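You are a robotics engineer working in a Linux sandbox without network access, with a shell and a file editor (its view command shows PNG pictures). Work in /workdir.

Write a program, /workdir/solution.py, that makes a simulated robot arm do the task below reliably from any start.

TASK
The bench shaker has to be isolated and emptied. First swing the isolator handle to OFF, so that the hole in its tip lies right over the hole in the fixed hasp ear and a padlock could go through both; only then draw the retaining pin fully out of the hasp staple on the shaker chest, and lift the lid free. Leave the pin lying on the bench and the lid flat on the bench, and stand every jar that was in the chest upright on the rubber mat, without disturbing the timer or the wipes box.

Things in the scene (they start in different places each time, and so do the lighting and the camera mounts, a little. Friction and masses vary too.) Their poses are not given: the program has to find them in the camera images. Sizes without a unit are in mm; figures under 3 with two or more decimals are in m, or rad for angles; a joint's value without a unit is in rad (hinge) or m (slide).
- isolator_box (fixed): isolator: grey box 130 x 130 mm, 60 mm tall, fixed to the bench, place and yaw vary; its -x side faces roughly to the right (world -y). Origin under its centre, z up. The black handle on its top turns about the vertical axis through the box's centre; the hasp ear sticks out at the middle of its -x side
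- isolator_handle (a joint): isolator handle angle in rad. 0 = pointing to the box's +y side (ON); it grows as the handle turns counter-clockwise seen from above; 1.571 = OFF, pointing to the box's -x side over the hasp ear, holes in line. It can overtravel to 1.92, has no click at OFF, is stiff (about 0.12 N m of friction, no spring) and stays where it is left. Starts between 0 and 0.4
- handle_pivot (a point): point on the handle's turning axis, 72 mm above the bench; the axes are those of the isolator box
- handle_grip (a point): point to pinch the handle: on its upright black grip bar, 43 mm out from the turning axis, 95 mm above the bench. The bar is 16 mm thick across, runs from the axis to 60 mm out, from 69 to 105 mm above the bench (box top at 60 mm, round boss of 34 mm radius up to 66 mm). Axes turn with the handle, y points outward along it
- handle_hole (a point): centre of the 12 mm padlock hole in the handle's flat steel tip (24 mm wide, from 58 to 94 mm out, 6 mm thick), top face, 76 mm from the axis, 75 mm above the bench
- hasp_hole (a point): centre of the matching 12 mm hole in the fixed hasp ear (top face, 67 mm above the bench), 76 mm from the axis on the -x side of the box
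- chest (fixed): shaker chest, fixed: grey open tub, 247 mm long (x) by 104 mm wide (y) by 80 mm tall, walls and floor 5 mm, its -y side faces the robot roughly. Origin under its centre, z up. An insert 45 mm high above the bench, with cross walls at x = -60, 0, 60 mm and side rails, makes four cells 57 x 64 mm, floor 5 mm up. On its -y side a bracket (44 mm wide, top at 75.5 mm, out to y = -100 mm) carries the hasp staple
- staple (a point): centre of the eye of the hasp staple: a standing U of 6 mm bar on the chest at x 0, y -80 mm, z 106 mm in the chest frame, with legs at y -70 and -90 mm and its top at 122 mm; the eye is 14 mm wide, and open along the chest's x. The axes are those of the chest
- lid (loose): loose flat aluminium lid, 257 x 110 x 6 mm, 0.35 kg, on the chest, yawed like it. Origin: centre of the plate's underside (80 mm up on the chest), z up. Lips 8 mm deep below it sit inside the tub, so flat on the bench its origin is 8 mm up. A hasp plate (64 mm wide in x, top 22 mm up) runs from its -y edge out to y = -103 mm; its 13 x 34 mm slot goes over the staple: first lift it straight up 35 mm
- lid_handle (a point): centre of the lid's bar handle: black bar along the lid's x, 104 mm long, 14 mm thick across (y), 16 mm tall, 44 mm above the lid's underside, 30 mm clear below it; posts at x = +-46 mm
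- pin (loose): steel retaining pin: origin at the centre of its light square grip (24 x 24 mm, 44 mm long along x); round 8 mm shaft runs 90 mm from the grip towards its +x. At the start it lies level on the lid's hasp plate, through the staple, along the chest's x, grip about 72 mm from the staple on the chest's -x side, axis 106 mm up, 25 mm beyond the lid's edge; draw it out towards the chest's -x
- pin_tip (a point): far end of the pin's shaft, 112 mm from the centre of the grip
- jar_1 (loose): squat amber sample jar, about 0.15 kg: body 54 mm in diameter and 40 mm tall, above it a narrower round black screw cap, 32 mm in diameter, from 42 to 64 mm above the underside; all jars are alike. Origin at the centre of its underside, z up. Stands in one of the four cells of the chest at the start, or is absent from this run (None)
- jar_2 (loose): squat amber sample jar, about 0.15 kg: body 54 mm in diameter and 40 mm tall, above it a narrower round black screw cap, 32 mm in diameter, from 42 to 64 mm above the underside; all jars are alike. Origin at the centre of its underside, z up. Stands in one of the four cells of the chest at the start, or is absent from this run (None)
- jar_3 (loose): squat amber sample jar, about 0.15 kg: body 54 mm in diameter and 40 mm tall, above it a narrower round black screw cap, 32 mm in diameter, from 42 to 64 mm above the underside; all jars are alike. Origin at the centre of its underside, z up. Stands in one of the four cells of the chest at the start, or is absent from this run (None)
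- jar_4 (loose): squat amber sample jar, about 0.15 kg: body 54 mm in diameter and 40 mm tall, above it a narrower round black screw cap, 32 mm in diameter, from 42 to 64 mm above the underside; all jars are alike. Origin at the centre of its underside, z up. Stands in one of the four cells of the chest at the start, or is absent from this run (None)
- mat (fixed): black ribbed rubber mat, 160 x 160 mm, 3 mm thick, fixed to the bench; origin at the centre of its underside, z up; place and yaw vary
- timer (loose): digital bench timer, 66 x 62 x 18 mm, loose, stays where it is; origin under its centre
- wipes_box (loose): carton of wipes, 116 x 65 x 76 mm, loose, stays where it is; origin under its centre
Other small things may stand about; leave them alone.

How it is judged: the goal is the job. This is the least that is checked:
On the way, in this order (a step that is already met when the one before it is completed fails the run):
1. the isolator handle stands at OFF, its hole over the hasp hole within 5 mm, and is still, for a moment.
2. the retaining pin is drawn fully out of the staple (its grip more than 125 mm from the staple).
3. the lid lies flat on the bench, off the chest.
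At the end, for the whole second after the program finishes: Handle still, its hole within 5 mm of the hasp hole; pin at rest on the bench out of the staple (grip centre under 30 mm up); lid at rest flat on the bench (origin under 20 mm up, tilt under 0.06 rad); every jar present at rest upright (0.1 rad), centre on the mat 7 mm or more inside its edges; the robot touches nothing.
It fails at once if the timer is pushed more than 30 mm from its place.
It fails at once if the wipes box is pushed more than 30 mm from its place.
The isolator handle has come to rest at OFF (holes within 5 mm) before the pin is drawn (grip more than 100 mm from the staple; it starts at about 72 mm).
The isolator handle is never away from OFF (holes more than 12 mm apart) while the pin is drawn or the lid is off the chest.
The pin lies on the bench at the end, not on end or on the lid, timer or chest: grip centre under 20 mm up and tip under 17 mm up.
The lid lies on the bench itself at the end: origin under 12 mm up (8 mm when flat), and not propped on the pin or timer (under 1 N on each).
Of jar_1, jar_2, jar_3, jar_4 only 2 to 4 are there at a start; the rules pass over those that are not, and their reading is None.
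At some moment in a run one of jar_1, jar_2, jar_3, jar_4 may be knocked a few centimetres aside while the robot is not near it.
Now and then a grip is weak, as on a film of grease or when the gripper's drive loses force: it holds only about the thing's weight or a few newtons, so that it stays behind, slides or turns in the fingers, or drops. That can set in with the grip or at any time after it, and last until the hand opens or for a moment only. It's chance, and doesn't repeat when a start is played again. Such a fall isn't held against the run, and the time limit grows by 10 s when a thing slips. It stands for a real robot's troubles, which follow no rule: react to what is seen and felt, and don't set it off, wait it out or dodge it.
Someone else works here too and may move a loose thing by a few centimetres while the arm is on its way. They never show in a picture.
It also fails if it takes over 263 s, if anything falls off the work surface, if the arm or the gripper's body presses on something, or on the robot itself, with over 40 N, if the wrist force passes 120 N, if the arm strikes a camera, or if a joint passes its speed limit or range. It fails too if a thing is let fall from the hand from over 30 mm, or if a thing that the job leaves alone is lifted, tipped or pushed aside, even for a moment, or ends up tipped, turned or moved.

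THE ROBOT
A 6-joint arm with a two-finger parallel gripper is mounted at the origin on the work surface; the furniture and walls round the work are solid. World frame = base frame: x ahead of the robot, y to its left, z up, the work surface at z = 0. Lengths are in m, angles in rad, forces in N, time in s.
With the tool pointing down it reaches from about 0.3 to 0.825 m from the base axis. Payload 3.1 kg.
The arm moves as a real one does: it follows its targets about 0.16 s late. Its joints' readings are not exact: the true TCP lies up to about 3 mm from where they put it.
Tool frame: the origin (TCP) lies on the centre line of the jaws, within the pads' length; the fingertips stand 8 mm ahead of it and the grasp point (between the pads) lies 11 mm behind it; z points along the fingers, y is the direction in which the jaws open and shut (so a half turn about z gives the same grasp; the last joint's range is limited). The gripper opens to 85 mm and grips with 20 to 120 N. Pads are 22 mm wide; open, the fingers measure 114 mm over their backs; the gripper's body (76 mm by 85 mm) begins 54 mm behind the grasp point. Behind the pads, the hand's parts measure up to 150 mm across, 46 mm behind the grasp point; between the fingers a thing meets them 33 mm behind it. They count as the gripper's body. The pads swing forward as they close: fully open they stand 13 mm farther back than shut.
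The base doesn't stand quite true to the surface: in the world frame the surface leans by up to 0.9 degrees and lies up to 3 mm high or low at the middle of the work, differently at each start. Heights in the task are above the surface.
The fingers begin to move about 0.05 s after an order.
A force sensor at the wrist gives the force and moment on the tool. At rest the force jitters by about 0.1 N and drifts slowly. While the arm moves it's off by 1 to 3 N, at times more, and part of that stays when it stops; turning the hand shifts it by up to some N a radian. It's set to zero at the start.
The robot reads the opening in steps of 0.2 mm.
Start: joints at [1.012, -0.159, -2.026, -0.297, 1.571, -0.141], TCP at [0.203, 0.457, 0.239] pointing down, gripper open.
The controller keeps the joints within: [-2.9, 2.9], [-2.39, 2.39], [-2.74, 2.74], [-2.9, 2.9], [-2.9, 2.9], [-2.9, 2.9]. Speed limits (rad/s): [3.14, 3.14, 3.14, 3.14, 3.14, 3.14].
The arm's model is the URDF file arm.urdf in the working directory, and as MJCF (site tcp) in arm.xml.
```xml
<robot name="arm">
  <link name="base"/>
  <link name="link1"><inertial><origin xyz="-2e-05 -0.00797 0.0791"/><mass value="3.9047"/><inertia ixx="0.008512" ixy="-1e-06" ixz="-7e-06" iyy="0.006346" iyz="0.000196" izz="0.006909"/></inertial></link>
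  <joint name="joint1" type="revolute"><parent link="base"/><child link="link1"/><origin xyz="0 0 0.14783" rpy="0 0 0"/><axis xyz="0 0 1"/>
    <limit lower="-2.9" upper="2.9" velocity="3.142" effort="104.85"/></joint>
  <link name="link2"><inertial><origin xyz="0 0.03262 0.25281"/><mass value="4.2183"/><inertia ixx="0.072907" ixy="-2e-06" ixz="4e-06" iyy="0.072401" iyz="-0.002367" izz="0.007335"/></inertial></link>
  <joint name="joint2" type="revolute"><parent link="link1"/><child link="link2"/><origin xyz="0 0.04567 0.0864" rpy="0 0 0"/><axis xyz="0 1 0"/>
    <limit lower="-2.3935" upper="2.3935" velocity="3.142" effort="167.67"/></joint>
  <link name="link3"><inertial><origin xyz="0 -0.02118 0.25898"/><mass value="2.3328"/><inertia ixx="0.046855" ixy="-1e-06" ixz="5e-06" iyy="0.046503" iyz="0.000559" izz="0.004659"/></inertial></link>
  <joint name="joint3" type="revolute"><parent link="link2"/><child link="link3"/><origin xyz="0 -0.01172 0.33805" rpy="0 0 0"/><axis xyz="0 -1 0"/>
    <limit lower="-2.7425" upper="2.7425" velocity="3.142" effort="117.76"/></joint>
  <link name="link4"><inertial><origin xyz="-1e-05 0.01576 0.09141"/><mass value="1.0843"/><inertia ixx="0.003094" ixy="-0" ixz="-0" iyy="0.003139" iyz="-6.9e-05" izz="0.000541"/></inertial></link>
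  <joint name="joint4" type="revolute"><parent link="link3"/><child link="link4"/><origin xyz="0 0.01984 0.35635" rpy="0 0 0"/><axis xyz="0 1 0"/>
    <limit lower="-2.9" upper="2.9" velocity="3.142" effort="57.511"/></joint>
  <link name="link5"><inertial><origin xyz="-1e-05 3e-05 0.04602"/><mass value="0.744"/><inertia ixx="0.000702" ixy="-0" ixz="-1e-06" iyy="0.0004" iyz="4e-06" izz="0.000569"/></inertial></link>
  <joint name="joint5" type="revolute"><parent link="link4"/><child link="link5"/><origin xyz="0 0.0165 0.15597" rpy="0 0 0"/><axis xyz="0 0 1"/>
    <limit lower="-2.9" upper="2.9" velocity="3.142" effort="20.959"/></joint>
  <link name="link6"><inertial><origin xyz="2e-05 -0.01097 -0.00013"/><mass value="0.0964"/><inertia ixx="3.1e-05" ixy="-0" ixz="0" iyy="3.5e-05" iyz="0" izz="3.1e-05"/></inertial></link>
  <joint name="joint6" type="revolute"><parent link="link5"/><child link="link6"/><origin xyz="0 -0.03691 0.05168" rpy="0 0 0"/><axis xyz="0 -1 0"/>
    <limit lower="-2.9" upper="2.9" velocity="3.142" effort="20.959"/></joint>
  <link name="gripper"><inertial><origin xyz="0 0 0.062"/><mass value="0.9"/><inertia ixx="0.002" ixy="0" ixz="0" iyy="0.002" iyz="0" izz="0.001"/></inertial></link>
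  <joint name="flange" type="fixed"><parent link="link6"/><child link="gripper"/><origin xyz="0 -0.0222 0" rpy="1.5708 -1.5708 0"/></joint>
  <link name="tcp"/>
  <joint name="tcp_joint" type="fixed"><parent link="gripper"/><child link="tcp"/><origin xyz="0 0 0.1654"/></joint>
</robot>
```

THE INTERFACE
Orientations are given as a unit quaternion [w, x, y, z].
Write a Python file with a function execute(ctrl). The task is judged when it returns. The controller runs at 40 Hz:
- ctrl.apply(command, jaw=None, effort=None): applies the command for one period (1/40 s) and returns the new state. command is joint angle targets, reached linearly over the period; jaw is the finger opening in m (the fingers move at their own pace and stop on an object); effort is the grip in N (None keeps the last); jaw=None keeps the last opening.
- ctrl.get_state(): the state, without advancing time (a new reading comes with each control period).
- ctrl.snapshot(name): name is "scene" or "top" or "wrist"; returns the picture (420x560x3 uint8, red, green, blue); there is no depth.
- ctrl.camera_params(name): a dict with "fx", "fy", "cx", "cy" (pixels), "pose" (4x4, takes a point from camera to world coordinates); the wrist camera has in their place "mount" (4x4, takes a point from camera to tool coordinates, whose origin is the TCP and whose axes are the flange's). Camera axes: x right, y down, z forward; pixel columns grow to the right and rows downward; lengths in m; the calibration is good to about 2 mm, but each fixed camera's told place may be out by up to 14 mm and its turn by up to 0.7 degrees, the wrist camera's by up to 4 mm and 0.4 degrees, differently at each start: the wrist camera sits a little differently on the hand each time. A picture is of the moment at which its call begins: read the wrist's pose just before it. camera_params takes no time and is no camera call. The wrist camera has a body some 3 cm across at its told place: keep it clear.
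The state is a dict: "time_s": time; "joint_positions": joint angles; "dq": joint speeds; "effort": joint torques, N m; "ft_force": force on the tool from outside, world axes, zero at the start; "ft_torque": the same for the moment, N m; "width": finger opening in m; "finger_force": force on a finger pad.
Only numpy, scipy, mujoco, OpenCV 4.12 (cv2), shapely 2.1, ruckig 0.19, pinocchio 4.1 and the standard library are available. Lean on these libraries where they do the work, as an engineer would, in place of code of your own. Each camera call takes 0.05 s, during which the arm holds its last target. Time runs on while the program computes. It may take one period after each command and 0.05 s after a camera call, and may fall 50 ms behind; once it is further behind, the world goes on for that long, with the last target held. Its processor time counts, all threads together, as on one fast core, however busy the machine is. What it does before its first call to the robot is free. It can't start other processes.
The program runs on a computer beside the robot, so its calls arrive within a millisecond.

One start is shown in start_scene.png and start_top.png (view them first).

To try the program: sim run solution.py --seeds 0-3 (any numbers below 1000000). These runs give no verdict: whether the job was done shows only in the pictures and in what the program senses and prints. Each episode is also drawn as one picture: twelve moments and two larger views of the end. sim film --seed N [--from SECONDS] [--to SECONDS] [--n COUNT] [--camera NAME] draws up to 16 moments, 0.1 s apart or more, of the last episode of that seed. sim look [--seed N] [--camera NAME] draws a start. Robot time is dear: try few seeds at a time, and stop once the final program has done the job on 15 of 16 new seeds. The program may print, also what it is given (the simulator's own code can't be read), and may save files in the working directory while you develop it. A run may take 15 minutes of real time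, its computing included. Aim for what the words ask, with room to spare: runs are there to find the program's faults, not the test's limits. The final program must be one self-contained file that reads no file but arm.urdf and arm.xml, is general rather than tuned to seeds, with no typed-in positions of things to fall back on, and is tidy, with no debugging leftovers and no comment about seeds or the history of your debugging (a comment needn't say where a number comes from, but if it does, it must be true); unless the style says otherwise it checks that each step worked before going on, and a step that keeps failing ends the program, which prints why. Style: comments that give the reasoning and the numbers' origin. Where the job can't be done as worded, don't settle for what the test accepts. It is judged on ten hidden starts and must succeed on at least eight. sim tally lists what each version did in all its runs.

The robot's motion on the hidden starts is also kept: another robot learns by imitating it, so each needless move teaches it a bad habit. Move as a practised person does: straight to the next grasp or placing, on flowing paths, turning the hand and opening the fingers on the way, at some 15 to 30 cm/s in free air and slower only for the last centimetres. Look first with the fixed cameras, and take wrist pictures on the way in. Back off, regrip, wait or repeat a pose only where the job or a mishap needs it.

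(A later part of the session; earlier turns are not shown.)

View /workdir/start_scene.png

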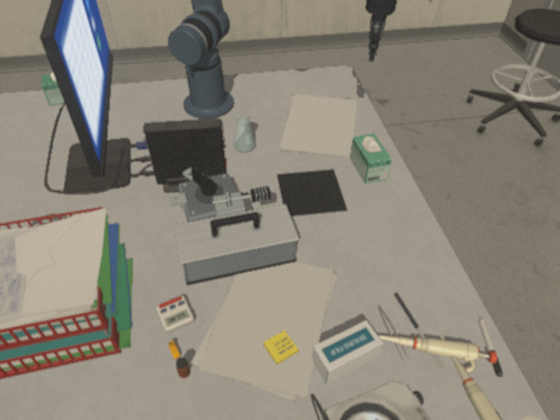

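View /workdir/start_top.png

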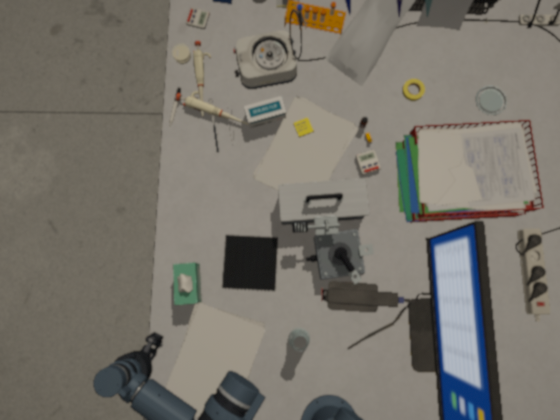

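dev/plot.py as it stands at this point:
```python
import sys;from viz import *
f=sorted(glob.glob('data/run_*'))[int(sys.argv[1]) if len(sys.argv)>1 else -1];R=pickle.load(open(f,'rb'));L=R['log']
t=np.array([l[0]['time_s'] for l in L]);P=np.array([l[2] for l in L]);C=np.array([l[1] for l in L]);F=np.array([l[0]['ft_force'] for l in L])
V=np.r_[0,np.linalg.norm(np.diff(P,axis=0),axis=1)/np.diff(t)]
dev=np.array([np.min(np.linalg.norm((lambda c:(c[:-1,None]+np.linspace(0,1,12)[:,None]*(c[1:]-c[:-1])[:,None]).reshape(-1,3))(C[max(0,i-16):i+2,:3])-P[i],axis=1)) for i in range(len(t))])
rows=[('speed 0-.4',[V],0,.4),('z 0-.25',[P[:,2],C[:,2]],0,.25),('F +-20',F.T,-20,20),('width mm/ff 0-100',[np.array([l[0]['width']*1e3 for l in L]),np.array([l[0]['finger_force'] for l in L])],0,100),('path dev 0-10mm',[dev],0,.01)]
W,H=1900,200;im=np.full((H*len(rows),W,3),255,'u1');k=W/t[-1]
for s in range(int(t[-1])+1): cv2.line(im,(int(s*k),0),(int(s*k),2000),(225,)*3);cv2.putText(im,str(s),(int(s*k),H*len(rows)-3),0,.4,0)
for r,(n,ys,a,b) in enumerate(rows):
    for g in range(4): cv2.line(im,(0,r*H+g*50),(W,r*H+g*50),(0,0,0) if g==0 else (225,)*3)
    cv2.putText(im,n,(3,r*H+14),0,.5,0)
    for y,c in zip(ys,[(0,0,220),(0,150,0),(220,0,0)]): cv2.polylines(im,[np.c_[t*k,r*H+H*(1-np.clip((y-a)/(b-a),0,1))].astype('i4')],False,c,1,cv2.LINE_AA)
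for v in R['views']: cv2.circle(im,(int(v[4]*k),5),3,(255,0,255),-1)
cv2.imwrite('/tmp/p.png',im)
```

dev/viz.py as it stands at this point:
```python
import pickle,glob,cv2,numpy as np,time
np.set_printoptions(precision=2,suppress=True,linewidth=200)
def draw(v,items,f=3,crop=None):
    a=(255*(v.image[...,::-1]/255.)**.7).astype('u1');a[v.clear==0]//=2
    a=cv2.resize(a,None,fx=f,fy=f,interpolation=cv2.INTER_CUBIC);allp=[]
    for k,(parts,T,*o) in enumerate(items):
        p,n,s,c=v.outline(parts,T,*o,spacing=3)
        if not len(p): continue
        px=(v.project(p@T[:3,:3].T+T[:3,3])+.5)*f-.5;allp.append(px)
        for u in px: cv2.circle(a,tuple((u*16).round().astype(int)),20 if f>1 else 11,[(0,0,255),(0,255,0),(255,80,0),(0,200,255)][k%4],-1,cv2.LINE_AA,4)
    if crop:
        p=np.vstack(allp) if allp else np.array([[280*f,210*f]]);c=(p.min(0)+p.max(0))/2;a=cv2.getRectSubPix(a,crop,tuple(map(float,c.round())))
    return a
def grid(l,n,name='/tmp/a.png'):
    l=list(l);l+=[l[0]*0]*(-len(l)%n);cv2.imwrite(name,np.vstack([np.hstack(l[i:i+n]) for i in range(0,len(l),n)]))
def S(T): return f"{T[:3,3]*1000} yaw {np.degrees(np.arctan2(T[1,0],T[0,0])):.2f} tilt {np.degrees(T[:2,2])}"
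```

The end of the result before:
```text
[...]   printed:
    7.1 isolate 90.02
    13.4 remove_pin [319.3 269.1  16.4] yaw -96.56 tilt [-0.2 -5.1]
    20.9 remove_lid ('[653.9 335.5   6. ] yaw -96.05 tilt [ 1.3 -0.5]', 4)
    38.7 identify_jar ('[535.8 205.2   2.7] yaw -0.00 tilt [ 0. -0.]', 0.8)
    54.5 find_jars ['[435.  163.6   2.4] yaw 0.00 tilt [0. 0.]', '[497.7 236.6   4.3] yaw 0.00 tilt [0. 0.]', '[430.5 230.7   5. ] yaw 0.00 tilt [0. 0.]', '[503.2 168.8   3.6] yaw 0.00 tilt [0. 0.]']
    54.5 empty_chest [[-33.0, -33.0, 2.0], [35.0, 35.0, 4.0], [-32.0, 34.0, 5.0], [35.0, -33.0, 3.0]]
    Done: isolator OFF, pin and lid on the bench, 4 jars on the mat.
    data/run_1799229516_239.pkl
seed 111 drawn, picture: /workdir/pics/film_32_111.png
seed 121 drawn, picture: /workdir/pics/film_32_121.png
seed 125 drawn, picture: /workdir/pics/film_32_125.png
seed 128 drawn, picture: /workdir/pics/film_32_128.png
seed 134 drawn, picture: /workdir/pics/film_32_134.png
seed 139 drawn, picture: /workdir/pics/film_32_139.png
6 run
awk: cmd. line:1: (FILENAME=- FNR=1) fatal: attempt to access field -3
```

```bash
cd /workdir; python dev/t9.py | tail -n +2| awk '{print $1,$(NF-4),$(NF-3),$(NF-2),$(NF-1),$NF}' | paste - - - -; python dev/plot.py -7; python - <<'E'
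import sys;sys.path.insert(0,'dev')
from viz import *
from build import *
o=[]
for f in sorted(glob.glob('data/run_*'))[-7:]:
    R=pickle.load(open(f,'rb'));B=[x[2] for x in R['fits'] if x[1]=='BOX'][-1];P=carry(B,(-.076,0,.072));best=None
    for im,p,c,cl,t in R['views'][8:]:
        v=View(im,p,c);v.clear=cl
        if p['fx']<400 and v.sees(carry(B,disc(14,72,x=-76)*MM)).all():
            d=np.linalg.norm(c[:2,3]-P[:2])
            if best is None or d<best[0]: best=(d,v)
    if best: u=best[1].project(P);o.append(cv2.resize(cv2.getRectSubPix(best[1].image,(80,80),tuple(map(float,u)))[...,::-1],None,fx=5,fy=5,interpolation=cv2.INTER_CUBIC))
grid(o,4)
E
```

View /tmp/p.png

View /tmp/a.png

View /workdir/pics/film_32_139.png

```text
100 [636. 360.] [300. 270.] -97	101 [642. 354.] [306. 276.] -90	102 [636. 324.] [318. 186.] -91	103 [624. 366.] [300. 258.] -84
104 [654. 336.] [318. 258.] -95	105 [642. 342.] [312. 234.] -89	106 [744. 264.] [300. 258.] -94	107 [636. 330.] [306. 210.] -87
108 [648. 330.] [324. 222.] -94	109 [630. 348.] [288. 288.] -94	110 [636. 360.] [300. 222.] -89	111 [240. 246.] [510. 324.] -62
112 [630. 330.] [282. 234.] -96	113 [678. 348.] [336. 282.] -91	114 [660. 312.] [306. 246.] -89	115 [624. 336.] [294. 216.] -86
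116 [624. 378.] [300. 258.] -86	117 [672. 348.] [282. 294.] -119	118 [642. 360.] [306. 270.] -97	119 [630. 366.] [306. 222.] -94
120 [648. 336.] [318. 240.] -88	121 [630. 366.] [534. 576.] -91	122 [654. 336.] [318. 264.] -93	123 [672. 342.] [330. 228.] -71
124 [606. 330.] [288. 198.] -87	125 [666. 330.] [402. 102.] -88	126 [636. 378.] [318. 240.] -83	127 [654. 330.] [324. 252.] -85
128 [648. 342.] [240. 336.] -116	129 [654. 330.] [300. 240.] -87	130 [654. 372.] [330. 270.] -91	131 [660. 330.] [324. 252.] -97
132 [696. 372.] [276. 336.] -138	133 [618. 372.] [306. 258.] -89	134 [624. 324.] [510. 576.] -87	135 [660. 330.] [264. 330.] -134
136 [660. 324.] [330. 240.] -91	137 [660. 318.] [306. 252.] -88	138 [630. 354.] [294. 276.] -85	139 [630. 330.] [546. 552.] -98
Traceback (most recent call last):
  File "<stdin>", line 13, in <module>
  File "/workdir/dev/viz.py", line 15, in grid
    l=list(l);l+=[l[0]*0]*(-len(l)%n);cv2.imwrite(name,np.vstack([np.hstack(l[i:i+n]) for i in range(0,len(l),n)]))
                  ~^^^
IndexError: list index out of range
```

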